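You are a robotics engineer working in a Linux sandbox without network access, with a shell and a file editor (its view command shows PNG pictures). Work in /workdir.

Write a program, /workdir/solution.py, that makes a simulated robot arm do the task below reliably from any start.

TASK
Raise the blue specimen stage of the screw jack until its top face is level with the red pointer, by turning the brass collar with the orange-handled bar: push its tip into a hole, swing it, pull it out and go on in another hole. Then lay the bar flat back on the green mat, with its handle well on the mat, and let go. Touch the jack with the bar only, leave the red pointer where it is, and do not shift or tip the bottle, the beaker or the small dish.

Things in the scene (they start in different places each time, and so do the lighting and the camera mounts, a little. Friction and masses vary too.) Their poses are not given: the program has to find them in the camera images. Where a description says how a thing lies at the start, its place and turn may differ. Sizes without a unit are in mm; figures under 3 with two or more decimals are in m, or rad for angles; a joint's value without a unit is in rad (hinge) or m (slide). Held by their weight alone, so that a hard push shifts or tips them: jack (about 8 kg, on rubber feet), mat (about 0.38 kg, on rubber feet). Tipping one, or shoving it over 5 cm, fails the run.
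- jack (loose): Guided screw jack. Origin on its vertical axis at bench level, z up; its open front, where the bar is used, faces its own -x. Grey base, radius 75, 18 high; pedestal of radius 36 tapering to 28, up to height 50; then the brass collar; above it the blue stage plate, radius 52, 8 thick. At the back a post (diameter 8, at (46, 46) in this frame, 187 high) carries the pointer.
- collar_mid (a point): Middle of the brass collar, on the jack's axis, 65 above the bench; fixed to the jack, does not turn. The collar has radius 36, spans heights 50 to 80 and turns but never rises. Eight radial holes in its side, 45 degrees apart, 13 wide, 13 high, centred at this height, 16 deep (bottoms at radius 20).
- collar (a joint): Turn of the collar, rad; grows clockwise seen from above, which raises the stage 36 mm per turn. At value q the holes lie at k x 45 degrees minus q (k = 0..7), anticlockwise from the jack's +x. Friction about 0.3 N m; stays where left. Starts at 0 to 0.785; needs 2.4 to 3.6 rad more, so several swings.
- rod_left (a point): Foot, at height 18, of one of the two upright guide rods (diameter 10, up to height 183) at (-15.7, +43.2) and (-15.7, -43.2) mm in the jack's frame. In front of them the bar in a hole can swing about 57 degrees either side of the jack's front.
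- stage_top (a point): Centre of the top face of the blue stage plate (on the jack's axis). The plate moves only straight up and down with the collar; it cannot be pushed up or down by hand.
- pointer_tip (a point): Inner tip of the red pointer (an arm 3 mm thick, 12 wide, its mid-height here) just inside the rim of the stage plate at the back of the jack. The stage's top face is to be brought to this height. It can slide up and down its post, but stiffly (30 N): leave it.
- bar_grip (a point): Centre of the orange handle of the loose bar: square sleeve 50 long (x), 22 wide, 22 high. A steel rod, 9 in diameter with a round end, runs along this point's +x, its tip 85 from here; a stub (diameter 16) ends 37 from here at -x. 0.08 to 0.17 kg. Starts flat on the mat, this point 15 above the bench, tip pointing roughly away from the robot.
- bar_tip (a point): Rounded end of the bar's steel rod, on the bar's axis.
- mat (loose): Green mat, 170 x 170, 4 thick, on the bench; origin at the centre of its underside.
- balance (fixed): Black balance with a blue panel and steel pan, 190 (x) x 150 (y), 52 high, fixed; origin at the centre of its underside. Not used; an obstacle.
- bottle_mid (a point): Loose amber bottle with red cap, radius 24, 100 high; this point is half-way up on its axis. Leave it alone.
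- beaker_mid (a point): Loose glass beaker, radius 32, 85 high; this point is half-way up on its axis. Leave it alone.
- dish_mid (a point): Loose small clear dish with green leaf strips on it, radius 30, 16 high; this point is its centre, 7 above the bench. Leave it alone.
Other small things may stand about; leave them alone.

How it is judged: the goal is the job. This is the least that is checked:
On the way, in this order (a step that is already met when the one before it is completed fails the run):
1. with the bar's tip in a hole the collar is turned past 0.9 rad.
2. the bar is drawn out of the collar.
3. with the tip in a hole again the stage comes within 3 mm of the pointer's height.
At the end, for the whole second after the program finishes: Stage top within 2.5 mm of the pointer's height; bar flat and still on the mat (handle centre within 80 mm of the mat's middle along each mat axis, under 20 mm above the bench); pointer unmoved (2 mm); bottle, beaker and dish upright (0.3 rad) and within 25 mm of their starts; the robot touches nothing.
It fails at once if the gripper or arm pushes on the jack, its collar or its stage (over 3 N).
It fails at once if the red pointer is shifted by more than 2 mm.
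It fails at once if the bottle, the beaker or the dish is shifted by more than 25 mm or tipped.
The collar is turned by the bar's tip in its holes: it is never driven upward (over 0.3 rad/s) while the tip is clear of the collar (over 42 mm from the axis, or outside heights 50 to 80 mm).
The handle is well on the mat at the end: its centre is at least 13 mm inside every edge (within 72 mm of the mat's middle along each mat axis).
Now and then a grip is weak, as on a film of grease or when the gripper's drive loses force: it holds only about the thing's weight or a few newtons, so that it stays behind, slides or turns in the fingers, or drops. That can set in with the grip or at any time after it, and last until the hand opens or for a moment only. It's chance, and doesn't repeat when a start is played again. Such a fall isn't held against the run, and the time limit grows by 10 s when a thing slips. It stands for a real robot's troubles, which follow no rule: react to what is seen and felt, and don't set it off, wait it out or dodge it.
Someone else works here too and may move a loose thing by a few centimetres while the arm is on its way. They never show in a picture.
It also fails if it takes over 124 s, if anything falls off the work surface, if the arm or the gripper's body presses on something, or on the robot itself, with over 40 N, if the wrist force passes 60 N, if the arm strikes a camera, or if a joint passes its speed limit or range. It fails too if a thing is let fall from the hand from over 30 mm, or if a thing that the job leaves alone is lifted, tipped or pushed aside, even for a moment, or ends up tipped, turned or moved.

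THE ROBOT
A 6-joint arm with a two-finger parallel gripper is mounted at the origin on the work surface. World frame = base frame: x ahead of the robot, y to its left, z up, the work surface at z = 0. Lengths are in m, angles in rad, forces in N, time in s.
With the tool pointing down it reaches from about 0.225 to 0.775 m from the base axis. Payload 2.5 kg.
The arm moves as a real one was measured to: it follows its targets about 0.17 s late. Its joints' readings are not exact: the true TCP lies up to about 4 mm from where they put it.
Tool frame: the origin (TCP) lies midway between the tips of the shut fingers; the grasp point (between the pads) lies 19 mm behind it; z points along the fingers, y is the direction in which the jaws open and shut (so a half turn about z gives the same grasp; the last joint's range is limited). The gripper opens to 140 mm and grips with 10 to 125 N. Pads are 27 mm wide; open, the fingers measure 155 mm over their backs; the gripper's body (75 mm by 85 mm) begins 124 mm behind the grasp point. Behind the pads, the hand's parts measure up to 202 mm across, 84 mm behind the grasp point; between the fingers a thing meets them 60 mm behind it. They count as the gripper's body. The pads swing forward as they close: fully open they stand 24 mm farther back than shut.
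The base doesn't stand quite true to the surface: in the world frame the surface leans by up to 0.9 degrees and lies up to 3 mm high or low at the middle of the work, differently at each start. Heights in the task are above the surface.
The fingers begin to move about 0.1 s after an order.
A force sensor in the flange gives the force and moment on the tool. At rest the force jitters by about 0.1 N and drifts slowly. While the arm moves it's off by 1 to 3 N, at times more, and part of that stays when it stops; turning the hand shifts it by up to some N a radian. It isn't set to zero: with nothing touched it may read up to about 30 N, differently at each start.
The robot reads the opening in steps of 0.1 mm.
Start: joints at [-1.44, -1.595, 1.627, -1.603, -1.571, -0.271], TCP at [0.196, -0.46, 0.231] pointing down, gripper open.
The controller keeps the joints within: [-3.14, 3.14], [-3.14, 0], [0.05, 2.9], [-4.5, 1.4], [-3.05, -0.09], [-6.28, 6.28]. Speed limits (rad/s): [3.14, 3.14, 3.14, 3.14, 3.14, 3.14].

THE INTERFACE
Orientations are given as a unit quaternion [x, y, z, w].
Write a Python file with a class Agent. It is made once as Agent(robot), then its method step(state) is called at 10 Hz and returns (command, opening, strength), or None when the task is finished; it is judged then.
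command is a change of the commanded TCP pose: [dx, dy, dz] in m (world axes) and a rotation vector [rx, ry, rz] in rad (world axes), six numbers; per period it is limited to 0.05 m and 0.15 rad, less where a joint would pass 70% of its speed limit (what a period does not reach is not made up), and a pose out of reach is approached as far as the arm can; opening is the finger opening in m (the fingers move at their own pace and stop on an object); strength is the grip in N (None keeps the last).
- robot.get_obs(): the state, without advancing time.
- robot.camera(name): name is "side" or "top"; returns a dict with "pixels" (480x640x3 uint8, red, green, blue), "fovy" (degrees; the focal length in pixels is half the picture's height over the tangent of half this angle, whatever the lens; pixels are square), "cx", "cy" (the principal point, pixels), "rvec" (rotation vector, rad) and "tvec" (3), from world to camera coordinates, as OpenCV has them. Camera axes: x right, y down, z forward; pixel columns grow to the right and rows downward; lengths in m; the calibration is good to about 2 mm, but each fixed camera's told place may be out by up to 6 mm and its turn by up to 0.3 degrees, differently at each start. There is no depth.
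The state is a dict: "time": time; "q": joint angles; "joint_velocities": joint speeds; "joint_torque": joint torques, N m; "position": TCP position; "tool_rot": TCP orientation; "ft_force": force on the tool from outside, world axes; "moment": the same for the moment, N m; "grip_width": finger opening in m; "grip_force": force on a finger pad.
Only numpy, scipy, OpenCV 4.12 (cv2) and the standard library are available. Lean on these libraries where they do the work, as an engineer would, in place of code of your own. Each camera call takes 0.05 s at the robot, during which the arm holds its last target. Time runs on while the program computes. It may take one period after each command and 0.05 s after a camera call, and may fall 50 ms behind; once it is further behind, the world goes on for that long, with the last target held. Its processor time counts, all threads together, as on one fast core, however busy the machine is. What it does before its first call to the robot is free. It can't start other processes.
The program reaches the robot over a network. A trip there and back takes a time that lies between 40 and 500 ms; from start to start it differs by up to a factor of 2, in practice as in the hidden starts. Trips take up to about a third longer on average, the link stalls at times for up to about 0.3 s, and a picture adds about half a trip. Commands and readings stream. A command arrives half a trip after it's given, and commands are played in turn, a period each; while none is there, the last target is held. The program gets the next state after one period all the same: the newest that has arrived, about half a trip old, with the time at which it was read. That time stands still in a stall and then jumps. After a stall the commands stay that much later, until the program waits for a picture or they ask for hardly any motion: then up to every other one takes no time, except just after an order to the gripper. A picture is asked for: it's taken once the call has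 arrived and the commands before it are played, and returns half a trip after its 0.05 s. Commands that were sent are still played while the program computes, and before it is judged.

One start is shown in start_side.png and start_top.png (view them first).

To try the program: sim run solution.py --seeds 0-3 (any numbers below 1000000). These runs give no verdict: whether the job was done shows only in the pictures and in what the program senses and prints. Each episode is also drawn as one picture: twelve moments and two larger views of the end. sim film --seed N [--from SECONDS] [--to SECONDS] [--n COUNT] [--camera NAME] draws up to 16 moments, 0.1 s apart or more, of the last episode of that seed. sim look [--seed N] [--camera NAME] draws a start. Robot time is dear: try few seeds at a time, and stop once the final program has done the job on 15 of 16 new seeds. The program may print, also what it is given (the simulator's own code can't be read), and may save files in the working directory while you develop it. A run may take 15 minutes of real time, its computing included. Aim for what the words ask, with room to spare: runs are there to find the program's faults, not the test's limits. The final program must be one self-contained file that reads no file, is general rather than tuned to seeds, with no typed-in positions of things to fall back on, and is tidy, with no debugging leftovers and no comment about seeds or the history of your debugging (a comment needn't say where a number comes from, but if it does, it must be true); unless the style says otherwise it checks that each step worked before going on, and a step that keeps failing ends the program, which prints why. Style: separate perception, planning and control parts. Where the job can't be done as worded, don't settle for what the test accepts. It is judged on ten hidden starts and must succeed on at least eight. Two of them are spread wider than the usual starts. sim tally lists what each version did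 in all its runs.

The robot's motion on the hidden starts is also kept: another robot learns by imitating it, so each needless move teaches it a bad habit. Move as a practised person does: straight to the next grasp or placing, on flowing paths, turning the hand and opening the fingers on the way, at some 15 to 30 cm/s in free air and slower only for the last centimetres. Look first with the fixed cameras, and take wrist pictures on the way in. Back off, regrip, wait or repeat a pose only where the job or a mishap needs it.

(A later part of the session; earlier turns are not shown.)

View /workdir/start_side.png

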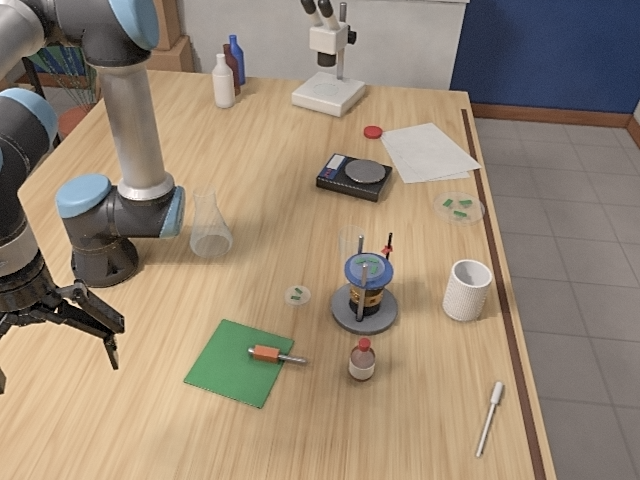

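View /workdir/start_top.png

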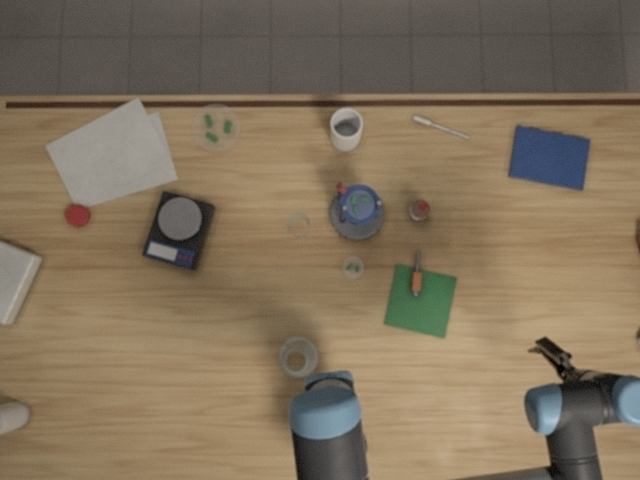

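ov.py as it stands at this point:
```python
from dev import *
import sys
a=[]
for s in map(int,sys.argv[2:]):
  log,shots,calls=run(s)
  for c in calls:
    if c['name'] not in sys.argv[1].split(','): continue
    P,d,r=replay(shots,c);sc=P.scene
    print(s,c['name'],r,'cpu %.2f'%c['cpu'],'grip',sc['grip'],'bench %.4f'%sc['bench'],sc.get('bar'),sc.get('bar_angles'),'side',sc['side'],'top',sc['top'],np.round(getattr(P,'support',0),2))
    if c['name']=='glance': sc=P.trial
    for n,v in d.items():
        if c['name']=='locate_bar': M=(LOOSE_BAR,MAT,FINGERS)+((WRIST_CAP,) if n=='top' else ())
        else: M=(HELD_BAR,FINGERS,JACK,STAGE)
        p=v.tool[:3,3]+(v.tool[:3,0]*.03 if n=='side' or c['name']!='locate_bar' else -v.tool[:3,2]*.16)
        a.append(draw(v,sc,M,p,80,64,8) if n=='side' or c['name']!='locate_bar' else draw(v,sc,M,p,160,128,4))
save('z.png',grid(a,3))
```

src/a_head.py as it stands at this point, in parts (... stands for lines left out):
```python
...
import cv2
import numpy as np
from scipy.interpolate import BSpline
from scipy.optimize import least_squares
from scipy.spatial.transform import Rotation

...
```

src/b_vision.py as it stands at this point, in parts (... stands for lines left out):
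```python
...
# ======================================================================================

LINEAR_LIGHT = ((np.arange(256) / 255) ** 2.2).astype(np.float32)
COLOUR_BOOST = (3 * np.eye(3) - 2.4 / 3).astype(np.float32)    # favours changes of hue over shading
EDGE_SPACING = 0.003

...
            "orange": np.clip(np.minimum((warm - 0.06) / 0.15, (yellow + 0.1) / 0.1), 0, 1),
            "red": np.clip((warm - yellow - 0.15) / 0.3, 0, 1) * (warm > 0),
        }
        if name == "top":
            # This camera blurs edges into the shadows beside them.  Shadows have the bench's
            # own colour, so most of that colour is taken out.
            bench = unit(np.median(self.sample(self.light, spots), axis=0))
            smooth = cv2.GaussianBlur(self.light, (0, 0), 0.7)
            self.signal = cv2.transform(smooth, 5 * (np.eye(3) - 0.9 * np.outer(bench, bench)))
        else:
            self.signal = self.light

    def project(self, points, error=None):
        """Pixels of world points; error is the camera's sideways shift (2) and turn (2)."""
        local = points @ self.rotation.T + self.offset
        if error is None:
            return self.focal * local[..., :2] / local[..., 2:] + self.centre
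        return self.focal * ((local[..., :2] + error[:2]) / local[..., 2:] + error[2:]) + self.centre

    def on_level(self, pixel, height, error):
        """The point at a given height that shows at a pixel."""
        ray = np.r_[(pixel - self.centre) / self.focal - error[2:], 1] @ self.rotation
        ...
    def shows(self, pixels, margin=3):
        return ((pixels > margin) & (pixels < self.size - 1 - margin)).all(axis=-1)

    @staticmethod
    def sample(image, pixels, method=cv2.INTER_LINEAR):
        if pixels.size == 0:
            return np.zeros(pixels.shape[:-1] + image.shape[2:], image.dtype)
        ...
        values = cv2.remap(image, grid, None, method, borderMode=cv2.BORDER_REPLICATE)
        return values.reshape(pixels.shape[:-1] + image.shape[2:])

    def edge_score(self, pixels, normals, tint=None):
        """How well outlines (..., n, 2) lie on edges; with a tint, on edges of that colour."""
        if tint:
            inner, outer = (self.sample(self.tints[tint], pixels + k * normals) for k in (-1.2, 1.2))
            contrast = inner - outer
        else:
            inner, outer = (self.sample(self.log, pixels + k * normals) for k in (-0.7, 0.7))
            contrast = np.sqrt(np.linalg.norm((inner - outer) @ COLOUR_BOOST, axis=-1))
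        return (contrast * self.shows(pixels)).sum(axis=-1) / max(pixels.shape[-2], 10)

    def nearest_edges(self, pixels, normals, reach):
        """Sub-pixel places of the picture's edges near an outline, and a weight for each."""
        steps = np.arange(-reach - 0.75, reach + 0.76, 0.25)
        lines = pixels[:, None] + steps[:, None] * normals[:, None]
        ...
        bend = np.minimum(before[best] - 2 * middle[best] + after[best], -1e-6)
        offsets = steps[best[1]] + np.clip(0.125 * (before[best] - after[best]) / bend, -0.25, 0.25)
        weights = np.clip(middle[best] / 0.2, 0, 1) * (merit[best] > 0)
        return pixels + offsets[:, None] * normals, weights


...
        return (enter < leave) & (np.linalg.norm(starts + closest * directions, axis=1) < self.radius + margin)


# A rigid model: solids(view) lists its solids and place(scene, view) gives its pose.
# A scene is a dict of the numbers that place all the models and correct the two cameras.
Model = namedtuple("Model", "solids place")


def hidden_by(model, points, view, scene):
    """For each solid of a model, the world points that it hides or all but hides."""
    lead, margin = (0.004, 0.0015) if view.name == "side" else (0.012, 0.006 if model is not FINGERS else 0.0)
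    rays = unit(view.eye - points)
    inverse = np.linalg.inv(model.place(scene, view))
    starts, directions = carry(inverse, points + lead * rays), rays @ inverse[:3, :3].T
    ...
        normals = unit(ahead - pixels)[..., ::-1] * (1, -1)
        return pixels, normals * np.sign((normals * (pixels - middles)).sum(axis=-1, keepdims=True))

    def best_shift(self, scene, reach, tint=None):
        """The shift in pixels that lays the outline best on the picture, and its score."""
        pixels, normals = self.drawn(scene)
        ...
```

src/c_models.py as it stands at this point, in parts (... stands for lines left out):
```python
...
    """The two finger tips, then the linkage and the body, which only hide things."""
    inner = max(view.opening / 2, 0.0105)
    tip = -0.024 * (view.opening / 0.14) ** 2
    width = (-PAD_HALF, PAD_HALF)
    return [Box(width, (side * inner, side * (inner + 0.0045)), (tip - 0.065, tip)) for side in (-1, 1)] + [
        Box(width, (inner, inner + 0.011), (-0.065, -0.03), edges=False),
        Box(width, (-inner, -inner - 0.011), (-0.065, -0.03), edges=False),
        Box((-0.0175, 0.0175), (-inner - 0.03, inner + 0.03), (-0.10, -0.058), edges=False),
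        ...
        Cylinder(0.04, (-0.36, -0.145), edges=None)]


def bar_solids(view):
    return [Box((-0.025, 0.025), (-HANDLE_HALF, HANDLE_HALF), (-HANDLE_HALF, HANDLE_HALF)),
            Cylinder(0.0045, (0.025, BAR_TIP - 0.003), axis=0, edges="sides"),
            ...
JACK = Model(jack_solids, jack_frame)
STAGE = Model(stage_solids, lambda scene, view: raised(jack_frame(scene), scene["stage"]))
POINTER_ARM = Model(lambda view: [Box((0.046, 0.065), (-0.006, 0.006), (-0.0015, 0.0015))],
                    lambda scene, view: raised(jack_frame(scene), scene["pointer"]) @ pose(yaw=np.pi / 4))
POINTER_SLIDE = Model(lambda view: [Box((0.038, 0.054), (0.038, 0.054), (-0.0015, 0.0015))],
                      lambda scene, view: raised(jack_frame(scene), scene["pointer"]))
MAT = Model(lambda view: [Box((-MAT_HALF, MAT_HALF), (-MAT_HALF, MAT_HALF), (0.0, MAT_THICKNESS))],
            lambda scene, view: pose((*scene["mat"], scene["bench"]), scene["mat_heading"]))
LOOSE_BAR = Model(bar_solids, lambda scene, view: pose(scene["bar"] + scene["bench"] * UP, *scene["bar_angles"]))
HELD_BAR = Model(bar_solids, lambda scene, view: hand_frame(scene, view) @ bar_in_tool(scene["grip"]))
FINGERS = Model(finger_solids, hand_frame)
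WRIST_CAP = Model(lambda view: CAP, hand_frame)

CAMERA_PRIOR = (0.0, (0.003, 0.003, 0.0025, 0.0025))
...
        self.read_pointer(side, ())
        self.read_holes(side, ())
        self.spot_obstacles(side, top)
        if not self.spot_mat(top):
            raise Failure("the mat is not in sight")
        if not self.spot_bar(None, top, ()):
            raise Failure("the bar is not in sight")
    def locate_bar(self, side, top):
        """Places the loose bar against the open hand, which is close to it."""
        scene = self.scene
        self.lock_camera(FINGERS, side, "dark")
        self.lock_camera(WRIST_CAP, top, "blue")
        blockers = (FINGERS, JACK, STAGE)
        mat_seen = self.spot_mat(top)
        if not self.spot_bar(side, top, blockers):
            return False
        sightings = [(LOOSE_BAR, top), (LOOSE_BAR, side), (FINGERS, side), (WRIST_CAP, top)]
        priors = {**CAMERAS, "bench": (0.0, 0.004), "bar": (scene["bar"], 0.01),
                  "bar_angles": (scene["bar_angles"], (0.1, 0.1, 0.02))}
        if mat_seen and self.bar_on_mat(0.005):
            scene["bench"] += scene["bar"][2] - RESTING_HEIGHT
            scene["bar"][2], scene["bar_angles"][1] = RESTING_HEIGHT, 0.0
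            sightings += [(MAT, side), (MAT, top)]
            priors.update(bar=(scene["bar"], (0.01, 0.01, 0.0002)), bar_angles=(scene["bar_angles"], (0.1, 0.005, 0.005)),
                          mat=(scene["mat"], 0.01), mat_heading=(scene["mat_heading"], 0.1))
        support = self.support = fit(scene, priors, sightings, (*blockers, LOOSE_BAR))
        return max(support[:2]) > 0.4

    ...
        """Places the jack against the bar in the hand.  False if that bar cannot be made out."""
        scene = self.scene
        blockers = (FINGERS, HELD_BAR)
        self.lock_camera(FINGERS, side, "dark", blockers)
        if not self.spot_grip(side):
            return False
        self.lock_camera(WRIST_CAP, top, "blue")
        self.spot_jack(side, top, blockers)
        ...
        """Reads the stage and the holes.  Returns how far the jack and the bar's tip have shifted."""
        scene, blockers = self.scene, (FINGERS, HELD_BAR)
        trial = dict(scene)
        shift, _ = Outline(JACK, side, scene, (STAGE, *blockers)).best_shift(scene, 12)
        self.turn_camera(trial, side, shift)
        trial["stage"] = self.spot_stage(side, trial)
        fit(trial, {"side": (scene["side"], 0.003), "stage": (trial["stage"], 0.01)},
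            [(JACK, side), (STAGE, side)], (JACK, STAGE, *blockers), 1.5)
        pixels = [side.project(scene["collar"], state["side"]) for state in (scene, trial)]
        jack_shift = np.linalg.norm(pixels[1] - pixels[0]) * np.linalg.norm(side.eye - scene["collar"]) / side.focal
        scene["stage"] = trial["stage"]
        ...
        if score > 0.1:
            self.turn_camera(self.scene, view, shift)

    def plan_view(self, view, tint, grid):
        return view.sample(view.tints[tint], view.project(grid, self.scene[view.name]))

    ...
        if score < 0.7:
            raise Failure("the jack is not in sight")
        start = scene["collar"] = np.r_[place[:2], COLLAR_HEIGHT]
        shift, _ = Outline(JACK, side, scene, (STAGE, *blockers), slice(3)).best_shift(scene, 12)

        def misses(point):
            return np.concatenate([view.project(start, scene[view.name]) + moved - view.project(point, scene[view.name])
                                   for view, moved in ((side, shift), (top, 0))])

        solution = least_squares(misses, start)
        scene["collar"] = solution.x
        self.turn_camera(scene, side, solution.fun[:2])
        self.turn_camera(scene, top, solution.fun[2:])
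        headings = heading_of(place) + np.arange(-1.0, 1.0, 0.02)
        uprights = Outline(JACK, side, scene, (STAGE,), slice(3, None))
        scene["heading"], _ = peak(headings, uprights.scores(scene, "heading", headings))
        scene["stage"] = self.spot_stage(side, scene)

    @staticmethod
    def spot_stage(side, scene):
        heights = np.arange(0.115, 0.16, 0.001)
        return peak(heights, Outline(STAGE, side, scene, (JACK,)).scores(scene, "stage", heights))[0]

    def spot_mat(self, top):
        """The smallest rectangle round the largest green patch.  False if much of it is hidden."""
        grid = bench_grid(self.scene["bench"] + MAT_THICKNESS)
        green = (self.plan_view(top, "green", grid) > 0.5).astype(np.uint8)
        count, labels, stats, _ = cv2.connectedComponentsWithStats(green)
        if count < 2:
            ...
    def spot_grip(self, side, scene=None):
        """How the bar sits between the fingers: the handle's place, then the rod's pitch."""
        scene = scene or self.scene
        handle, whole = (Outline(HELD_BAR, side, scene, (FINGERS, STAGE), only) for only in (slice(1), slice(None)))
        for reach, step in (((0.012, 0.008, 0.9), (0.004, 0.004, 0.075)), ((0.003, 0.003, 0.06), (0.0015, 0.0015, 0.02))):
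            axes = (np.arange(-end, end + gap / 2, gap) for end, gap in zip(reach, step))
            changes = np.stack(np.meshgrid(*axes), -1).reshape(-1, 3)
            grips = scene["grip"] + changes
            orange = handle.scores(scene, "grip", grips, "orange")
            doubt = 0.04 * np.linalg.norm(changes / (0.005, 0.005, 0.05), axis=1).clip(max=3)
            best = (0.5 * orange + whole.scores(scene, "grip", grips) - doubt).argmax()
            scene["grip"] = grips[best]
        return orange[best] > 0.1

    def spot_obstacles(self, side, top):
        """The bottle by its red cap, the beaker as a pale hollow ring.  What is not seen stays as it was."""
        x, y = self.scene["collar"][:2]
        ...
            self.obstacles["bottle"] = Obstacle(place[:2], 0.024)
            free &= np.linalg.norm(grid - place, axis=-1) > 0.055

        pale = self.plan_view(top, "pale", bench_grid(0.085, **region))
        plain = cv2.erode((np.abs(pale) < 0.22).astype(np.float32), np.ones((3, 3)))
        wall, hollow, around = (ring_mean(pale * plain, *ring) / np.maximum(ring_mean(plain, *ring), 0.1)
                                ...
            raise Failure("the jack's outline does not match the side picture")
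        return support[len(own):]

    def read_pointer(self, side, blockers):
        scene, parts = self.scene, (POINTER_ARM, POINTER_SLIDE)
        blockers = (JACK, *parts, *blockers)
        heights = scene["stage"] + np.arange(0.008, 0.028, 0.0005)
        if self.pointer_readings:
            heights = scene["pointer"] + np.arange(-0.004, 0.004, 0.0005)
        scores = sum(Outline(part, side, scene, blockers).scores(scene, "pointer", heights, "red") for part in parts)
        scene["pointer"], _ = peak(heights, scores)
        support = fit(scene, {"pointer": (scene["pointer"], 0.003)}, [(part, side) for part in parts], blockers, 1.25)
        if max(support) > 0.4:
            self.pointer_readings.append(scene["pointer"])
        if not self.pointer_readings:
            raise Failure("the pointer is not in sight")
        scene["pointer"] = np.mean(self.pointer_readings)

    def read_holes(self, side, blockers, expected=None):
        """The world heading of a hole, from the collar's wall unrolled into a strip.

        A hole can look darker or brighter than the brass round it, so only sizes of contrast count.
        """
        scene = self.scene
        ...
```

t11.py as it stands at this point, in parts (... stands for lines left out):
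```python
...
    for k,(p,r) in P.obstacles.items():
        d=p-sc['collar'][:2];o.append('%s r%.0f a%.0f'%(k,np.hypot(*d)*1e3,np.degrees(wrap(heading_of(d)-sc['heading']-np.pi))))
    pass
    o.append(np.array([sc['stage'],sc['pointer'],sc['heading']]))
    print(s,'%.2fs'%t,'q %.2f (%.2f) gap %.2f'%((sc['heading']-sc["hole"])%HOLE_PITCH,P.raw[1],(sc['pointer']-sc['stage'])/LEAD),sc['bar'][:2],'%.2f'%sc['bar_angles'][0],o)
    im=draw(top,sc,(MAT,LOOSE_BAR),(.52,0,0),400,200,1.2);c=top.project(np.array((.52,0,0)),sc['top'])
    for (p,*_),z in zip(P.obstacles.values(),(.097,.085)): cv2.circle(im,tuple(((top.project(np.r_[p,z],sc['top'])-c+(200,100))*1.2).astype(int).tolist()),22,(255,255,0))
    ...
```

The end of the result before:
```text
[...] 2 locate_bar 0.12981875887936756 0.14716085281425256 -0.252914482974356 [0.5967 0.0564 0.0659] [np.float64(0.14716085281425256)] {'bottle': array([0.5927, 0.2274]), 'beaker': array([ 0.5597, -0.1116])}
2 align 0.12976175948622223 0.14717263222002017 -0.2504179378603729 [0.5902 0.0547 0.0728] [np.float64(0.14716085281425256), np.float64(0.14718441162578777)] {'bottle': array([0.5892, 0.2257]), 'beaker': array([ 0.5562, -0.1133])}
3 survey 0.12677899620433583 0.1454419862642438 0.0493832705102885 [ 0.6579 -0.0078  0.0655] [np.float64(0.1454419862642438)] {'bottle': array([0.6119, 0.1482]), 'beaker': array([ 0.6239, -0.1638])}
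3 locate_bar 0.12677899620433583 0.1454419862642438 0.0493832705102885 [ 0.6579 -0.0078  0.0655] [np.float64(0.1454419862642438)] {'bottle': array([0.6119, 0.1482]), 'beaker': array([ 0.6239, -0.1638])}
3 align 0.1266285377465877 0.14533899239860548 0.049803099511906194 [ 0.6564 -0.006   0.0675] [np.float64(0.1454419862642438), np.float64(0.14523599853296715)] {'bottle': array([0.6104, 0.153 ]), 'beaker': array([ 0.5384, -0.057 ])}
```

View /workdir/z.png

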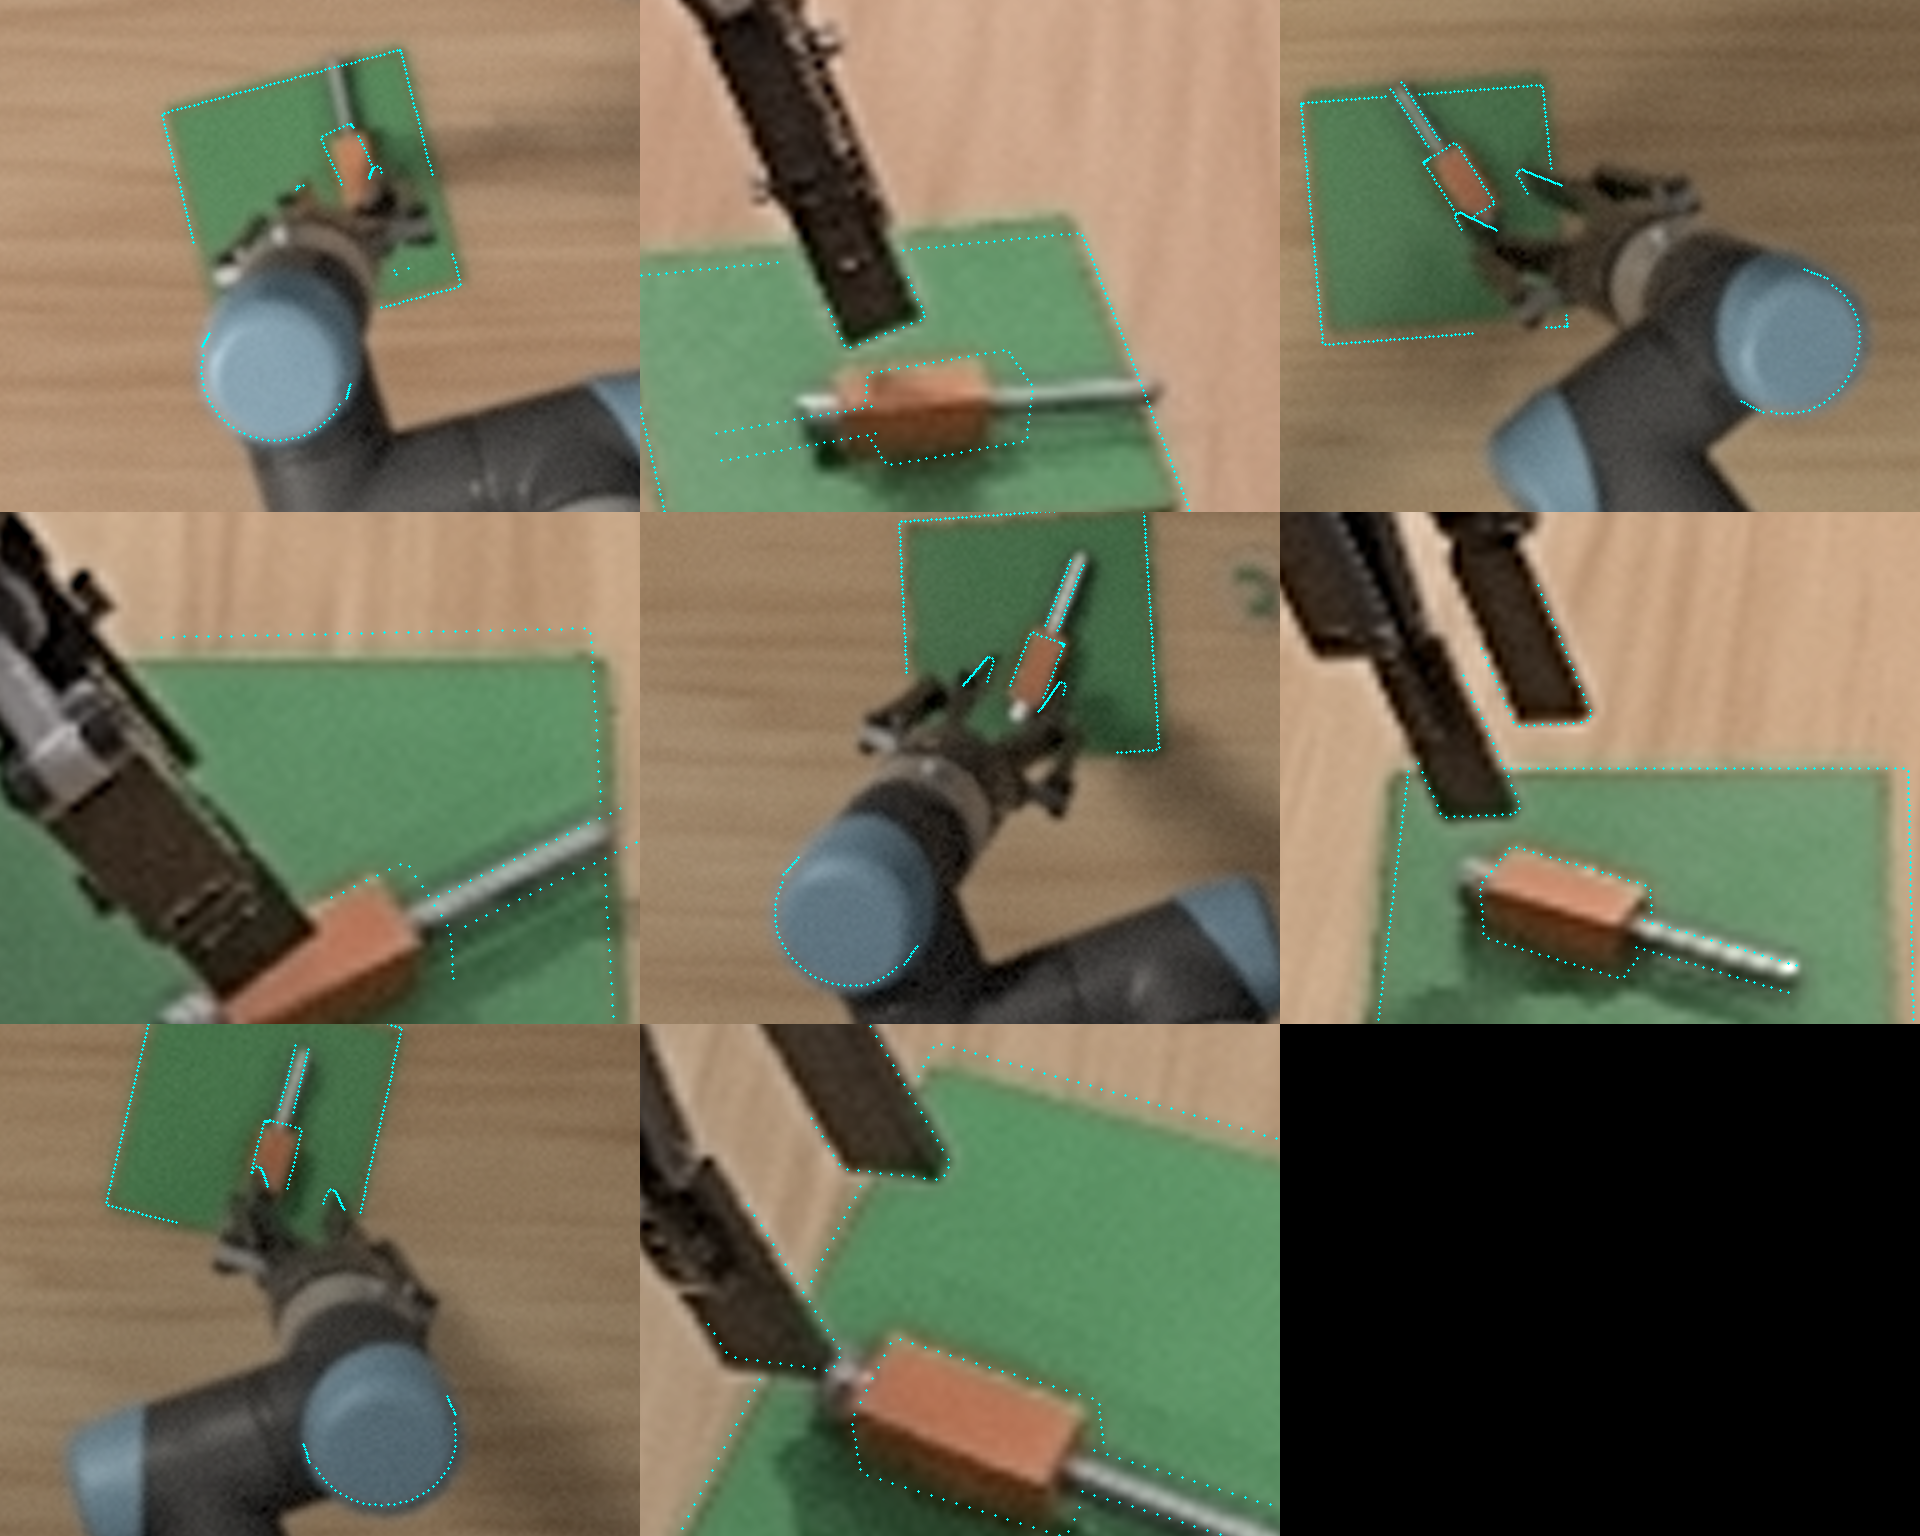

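```bash
cd /workdir; python3 - <<'E'
s=open('src/a_head.py').read()
s=s.replace("import least_squares","import approx_fprime, least_squares")
open('src/a_head.py','w').write(s)
s=open('src/b_vision.py').read()
s=s.replace("(3 * np.eye(3) - 2.4 / 3)","(2.5 * np.eye(3) - 0.5)")
s=s.replace("            self.signal = cv2.transform","            self.log = cv2.GaussianBlur(self.log, (0, 0), 0.7)\n            self.signal = cv2.transform")
s=s.replace("        if name == \"top\":","        if name == \"top\":")
s=s.replace("\n\n    def project(self","\n        self.hues = cv2.transform(self.log, COLOUR_BOOST)\n\n    def project(self",1)
i=s.index("    def edge_score");j=s.index("    def nearest_edges")
s=s[:i]+'''    def edge_score(self, pixels, normals, tint=None):
        """How well outlines (..., n, 2) lie on edges, and enclose the given tint, summed over their points."""
        inner, outer = (self.sample(self.hues, pixels + k * normals) for k in (-0.7, 0.7))
        contrast = np.sqrt(np.linalg.norm(inner - outer, axis=-1))
        if tint:
            inner, outer = (self.sample(self.tints[tint], pixels + k * normals) for k in (-1.2, 1.2))
            contrast += inner - outer
        return (contrast * self.shows(pixels)).sum(axis=-1)

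'''+s[j:]
i=s.index("    def on_level");j=s.index("    def shows");s=s[:i]+s[j:]
s=s.replace("def nearest_edges(self, pixels, normals, reach):","def nearest_edges(self, pixels, normals, reach=1.25):")
s=s.replace('''        return pixels + offsets[:, None] * normals, weights''','''        return offsets, weights * self.shows(pixels)''').replace('"""Sub-pixel places of the picture\'s edges near an outline, and a weight for each."""','"""How far outside an outline the picture\'s edges lie, in pixels, and a weight for each."""')
s=s.replace('''    lead, margin = (0.004, 0.0015) if view.name == "side" else (0.012, 0.006 if model is not FINGERS else 0.0)
''','''    lead, margin = (0.004, 0.0015) if view.name == "side" else (0.012, 0.006)
    margin *= model.wide_berth
''')
s=s.replace('Model = namedtuple("Model", "solids place")','Model = namedtuple("Model", "solids place tint wide_berth", defaults=(None, True))')
s=s.replace("# A rigid model: solids(view) lists its solids and place(scene, view) gives its pose.\n","# A rigid model: solids(view) lists its solids, place(scene, view) gives its pose and tint names\n# its colour.  Edges of other things are not trusted close to a model with a wide berth.\n")
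i=s.index("    def best_shift")
s=s[:i]+'''    def best_shift(self, scene, reach):
        """The shift in pixels that lays the outline best on the picture; smaller ones are favoured."""
        pixels, normals = self.drawn(scene)
        shift = np.zeros(2)
        for count, step in ((reach, 1), (2, 1 / 3)):
            shifts = shift + step * np.mgrid[-count:count + 1, -count:count + 1].reshape(2, -1).T
            scores = self.view.edge_score(pixels + shifts[:, None], normals, self.model.tint) / max(len(pixels), 1)
            shift, _ = peak(shifts, scores - 0.01 * np.linalg.norm(shifts, axis=1))
        return shift

    def scores(self, scene, key, values):
        """The outline's score for each of several values of one entry of the scene."""
        frames = np.array([self.model.place({**scene, key: value}, self.view) for value in values])
        return self.view.edge_score(*self.drawn(scene, frames), self.model.tint)

    def match(self, scene, reach):
        """Finds the outline in the picture on its own, and returns a function that gives a scene's misses."""
        pixels, normals = self.drawn(scene)
        pixels = pixels + self.best_shift(scene, reach)
        offsets, weights = self.view.nearest_edges(pixels, normals)
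        targets = pixels + offsets[:, None] * normals
        self.support = np.sum((np.abs(offsets) < 0.8) & (weights > 0.3)) / max(len(offsets), 15)
        weights = 1.5 * weights / np.sqrt(1 + (offsets / 0.5) ** 2)
        return lambda trial: weights * ((self.pixels(trial) - targets) * normals).sum(axis=1)


def fit(scene, priors, sightings, blockers, reach=4):
    """Adjusts scene entries until the outlines of the sighted (model, view) pairs meet the edges.

    priors maps each entry to adjust to its expected value and spread.  Returns, for each
    sighting, the share of its outline that has an edge under it.
    """
    sizes = [np.size(scene[key]) for key in priors]
    expected, spread = (np.concatenate([np.broadcast_to(prior[i], size) for prior, size in zip(priors.values(), sizes)])
                        for i in (0, 1))
    ends = np.cumsum(sizes)

    def unpack(scaled):
        values = expected + scaled * spread
        return {**scene, **{key: values[end - size:end] if size > 1 else values[end - 1]
                            for key, size, end in zip(priors, sizes, ends)}}

    def residuals(scaled):
        trial = unpack(scaled)
        return np.concatenate([scaled, *(misses(trial) for misses in matches)])

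    scaled = (np.hstack([scene[key] for key in priors]) - expected) / spread
    for attempt, search in enumerate((reach, 2, 1, 1, 1, 1)):
        if attempt < 2:
            outlines = [Outline(model, view, scene, blockers) for model, view in sightings]
        matches = [outline.match(scene, search) for outline in outlines]
        slopes = approx_fprime(scaled, residuals, 1e-3)
        step = np.linalg.lstsq(slopes, -residuals(scaled), rcond=None)[0]
        scaled = scaled + step
        scene.update(unpack(scaled))
        if attempt and np.abs(slopes[len(scaled):] @ step).max(initial=0) < 0.2:
            break
    return [outline.support for outline in outlines]


'''
open('src/b_vision.py','w').write(s)

s=open('src/c_models.py').read()
i=s.index("        Box(width, (inner, inner + 0.011)");j=s.index("def bar_solids")
s=s[:i]+'''        Box(width, (side * (inner + near), side * (inner + far)), span, edges=False)
        for near, far, span in ((0.0, 0.01, (-0.06, -0.035)), (0.0, 0.028, (-0.09, -0.06)), (-0.005, 0.046, (-0.125, -0.09)))
        for side in (-1, 1)] + [Cylinder(0.04, (-0.36, -0.14), edges=None)]


'''+s[j:]
s=s.replace("    width = (-PAD_HALF, PAD_HALF)\n    return [Box(width, (side * inner,","    width = (0.001 - PAD_HALF, PAD_HALF - 0.001)\n    return [Box((-PAD_HALF, PAD_HALF), (side * inner,")
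s=s.replace('@ pose(yaw=np.pi / 4))','@ pose(yaw=np.pi / 4), "red")').replace('''raised(jack_frame(scene), scene["pointer"]))''','''raised(jack_frame(scene), scene["pointer"]), "red")''')
s=s.replace('scene["mat_heading"]))\nLOOSE','scene["mat_heading"]), "green")\nLOOSE').replace('*scene["bar_angles"]))','*scene["bar_angles"]), "orange")').replace('@ bar_in_tool(scene["grip"]))','@ bar_in_tool(scene["grip"]), "orange")')
s=s.replace("Model(finger_solids, hand_frame)",'Model(finger_solids, hand_frame, "dark", False)').replace("CAP, hand_frame)",'CAP, hand_frame, "blue")')
s=s.replace(', side, "dark", blockers)',', side, blockers)').replace(', side, "dark")',', side)').replace(', top, "blue")',', top)')
i=s.index("    @staticmethod\n    def turn_camera");j=s.index("    def plan_view")
s=s[:i]+'''    def lock_camera(self, model, view, blockers=()):
        """Corrects a camera by where it shows a part of the arm."""
        shift = Outline(model, view, self.scene, blockers).best_shift(self.scene, 8)
        self.scene[view.name] = self.scene[view.name] + np.r_[0, 0, shift / view.focal]

'''+s[j:]
s=s.replace("shift, _ = Outline(JACK, side, scene, (STAGE, *blockers), slice(3))","shift = Outline(JACK, side, scene, (STAGE, *blockers), slice(3))")
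i=s.index("        solution = least_squares");j=s.index("    def spot_mat")
s=s[:i]+'''        solution = least_squares(misses, start)
        scene["collar"] = solution.x
        seen = {**scene, "side": scene["side"] + np.r_[0, 0, solution.fun[:2] / side.focal]}
        scene["stage"] = seen["stage"] = self.spot_stage(side, seen)
        seen["pointer"] = scene["stage"] + 0.012
        headings = heading_of(place) + np.arange(-1.0, 1.0, 0.015)
        red = np.array([carry(POINTER_ARM.place({**seen, "heading": heading}, top), np.array([[0.056, 0, 0]]))[0] for heading in headings])
        red = top.sample(cv2.GaussianBlur(top.tints["red"], (0, 0), 2), top.project(red, scene["top"]))
        seen["heading"] = headings[red.argmax()] if red.max() > 0.1 else heading_of(place)
        uprights = Outline(JACK, side, seen, (STAGE,), slice(3, None))
        scene["heading"], _ = peak(headings, uprights.scores(seen, "heading", headings) / len(uprights.points) + 0.4 * red)

    @staticmethod
    def spot_stage(side, scene):
        heights = np.arange(0.115, 0.16, 0.001)
        return peak(heights, Outline(STAGE, side, scene, (JACK,)).scores(scene, "stage", heights))[0]

'''+s[j:]
s=s.replace('''        mat_seen = self.spot_mat(top)
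''','''        self.spot_mat(top)
''').replace("if mat_seen and self.bar_on_mat(0.005):",'if self.bar_on_mat(0.005):')
s=s.replace("(*blockers, LOOSE_BAR))","(*blockers, LOOSE_BAR), 6)")
i=s.index("        shift, _ = Outline(JACK, side, scene, (STAGE, *blockers)).best");j=s.index("        pixels = [side.project")
s=s[:i]+'''        fit(trial, {"side": (scene["side"], 0.02)}, [(JACK, side)], (STAGE, *blockers), 12)
        trial["stage"] = self.spot_stage(side, trial)
        fit(trial, {"stage": (trial["stage"], 0.01)}, [(STAGE, side)], (JACK, *blockers), 1)
'''+s[j:]
s=s.replace('''{"side": (scene["side"], 0.02)}''','''{"side": (scene["side"], (1e-6, 1e-6, 0.02, 0.02))}''')
i=s.index("        handle, whole =");j=s.index("    def spot_obstacles")
s=s[:i]+'''        for reach, step in (((0.012, 0.008, 0.9), (0.004, 0.004, 0.075)), ((0.003, 0.003, 0.06), (0.0015, 0.0015, 0.02))):
            axes = (np.arange(-end, end + gap / 2, gap) for end, gap in zip(reach, step))
            changes = np.stack(np.meshgrid(*axes), -1).reshape(-1, 3)
            outline = Outline(HELD_BAR, side, scene, (FINGERS, STAGE))
            scores = outline.scores(scene, "grip", scene["grip"] + changes) / max(len(outline.points), 1)
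            doubt = 0.03 * np.linalg.norm(changes / (0.005, 0.005, 0.05), axis=1).clip(max=3)
            scene["grip"], score = peak(scene["grip"] + changes, scores - doubt)
        return score > 0.5

'''+s[j:]
s=s.replace('''        pale = self.plan_view''','''        if np.linalg.norm(top.tool[:2, 3] - (x, y)) < 0.3:
            free &= np.abs((grid - top.tool[:3, 3]) @ top.tool[:3, 1]) > 0.06
        pale = self.plan_view''')
i=s.index("        heights = scene[\"stage\"] + np.arange(0.008");j=s.index("    def read_holes")
s=s[:i]+'''        if self.pointer_readings:
            heights = scene["pointer"] + np.arange(-0.004, 0.004, 0.0002)
        else:
            heights = scene["stage"] + np.arange(2.1, 3.9, 0.035) * LEAD
        scene["pointer"] = heights.mean()
        outlines = [Outline(part, side, scene, blockers) for part in parts]
        height, score = peak(heights, sum(outline.scores(scene, "pointer", heights) for outline in outlines))
        self.ps = score
        if score > 15:
            self.pointer_readings.append(height)
        if not self.pointer_readings:
            raise Failure("the pointer is not in sight")
        scene["pointer"] = np.mean(self.pointer_readings)

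'''+s[j:]
open('src/c_models.py','w').write(s)
E
sed -i "s/o.append(np.array(\[sc\['stage'\],/o.append(np.array([P.ps,sc['stage'],/; s/sc\['bar'\]\[:2\],//; s/'%.2f'%sc\['bar_angles'\]\[0\],o)/'%.2f'%sc['bar_angles'][0],len(o),o[-1])/" t11.py; python3 t11.py;  python3 ov.py locate_bar 0 1 2 3 4
```

View /workdir/z.png

```text
0 0.29s q 0.63 (2.00) gap 2.91 0.24 3 [51.4034  0.13    0.1467 -0.2966]
1 0.18s q 0.42 (2.26) gap 3.15 0.59 3 [52.5178  0.13    0.1481 -0.2921]
2 0.24s q 0.41 (1.27) gap 2.94 -0.32 3 [28.2945  0.1295  0.1464 -0.2513]
3 0.24s q 0.10 (1.78) gap 3.22 -0.28 3 [42.2081  0.1275  0.1459  0.0523]
4 0.17s q 0.48 (2.17) gap 2.91 -0.00 3 [38.9132  0.1302  0.1469 -0.2565]
5 0.22s q 0.05 (1.49) gap 3.40 0.59 2 [51.0243  0.1262  0.1456 -0.1361]
6 0.21s q 0.00 (1.99) gap 2.66 -0.12 3 [57.5571  0.131   0.1462 -0.0809]
7 0.22s q 0.25 (2.07) gap 3.40 0.47 2 [40.9648  0.1277  0.1472 -0.165 ]
8 0.23s q 0.49 (1.69) gap 3.08 0.55 3 [43.7548  0.129   0.1467  0.232 ]
9 0.21s q 0.58 (1.28) gap 3.05 -0.16 3 [37.6625  0.1303  0.1478  0.1669]
10 0.24s q 0.41 (2.21) gap 3.08 0.04 3 [39.2874  0.1291  0.1467 -0.2188]
11 0.24s q 0.12 (2.10) gap 3.64 -0.39 3 [35.0174  0.1279  0.1488 -0.2856]
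12 0.22s q 0.32 (1.18) gap 3.26 -0.63 3 [42.9886  0.1296  0.1483 -0.2459]
13 0.22s q 0.04 (1.75) gap 3.43 0.63 3 [36.8047  0.1275  0.1471 -0.1515]
14 0.20s q 0.49 (1.88) gap 2.91 1.29 2 [50.4352  0.1309  0.1475  0.219 ]
15 0.20s q 0.45 (1.93) gap 2.84 0.55 2 [51.3266  0.1287  0.145  -0.2765]
0 locate_bar True cpu 0.32 grip [ 0.003  -0.002   0.3491] bench 0.0099 [0.5174 0.2764 0.0153] [-0.0464 -0.0076 -0.0002] side [ 0.0013  0.0006 -0.0006  0.0017] top [ 0.0001  0.0053 -0.0017 -0.0071] [0.57 0.69 0.86 0.37 0.96 0.66]
1 locate_bar True cpu 0.22 grip [ 0.003  -0.002   0.3491] bench 0.0064 [ 0.5199 -0.2565  0.0152] [ 0.5514 -0.0052  0.    ] side [ 0.0011  0.0019 -0.0006  0.0071] top [-0.0051  0.0084 -0.0016 -0.0011] [0.86 0.96 0.96 0.65 0.85 0.55]
2 locate_bar True cpu 0.32 grip [ 0.003  -0.002   0.3491] bench 0.0050 [0.3883 0.2031 0.0153] [-0.2645 -0.0082  0.0005] side [ 0.0025 -0.0017  0.0035  0.0015] top [-0.0002  0.0042 -0.0013 -0.0063] [0.64 0.76 0.98 0.31 1.   0.41]
3 locate_bar True cpu 0.35 grip [ 0.003  -0.002   0.3491] bench -0.0037 [ 0.3866 -0.3085  0.0149] [-0.3104  0.0016 -0.0009] side [0.0009 0.     0.0005 0.0039] top [-0.0018  0.0022  0.0049 -0.0009] [0.73 0.85 0.81 0.45 0.88 0.76]
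4 locate_bar True cpu 0.44 grip [ 0.003  -0.002   0.3491] bench 0.0029 [0.4745 0.2633 0.0145] [ 0.0288  0.0133 -0.0003] side [-0.0011 -0.0001 -0.0016  0.0019] top [ 0.0004  0.0103  0.0004 -0.0032] [0.74 0.69 0.92 0.51 0.87 0.56]
```

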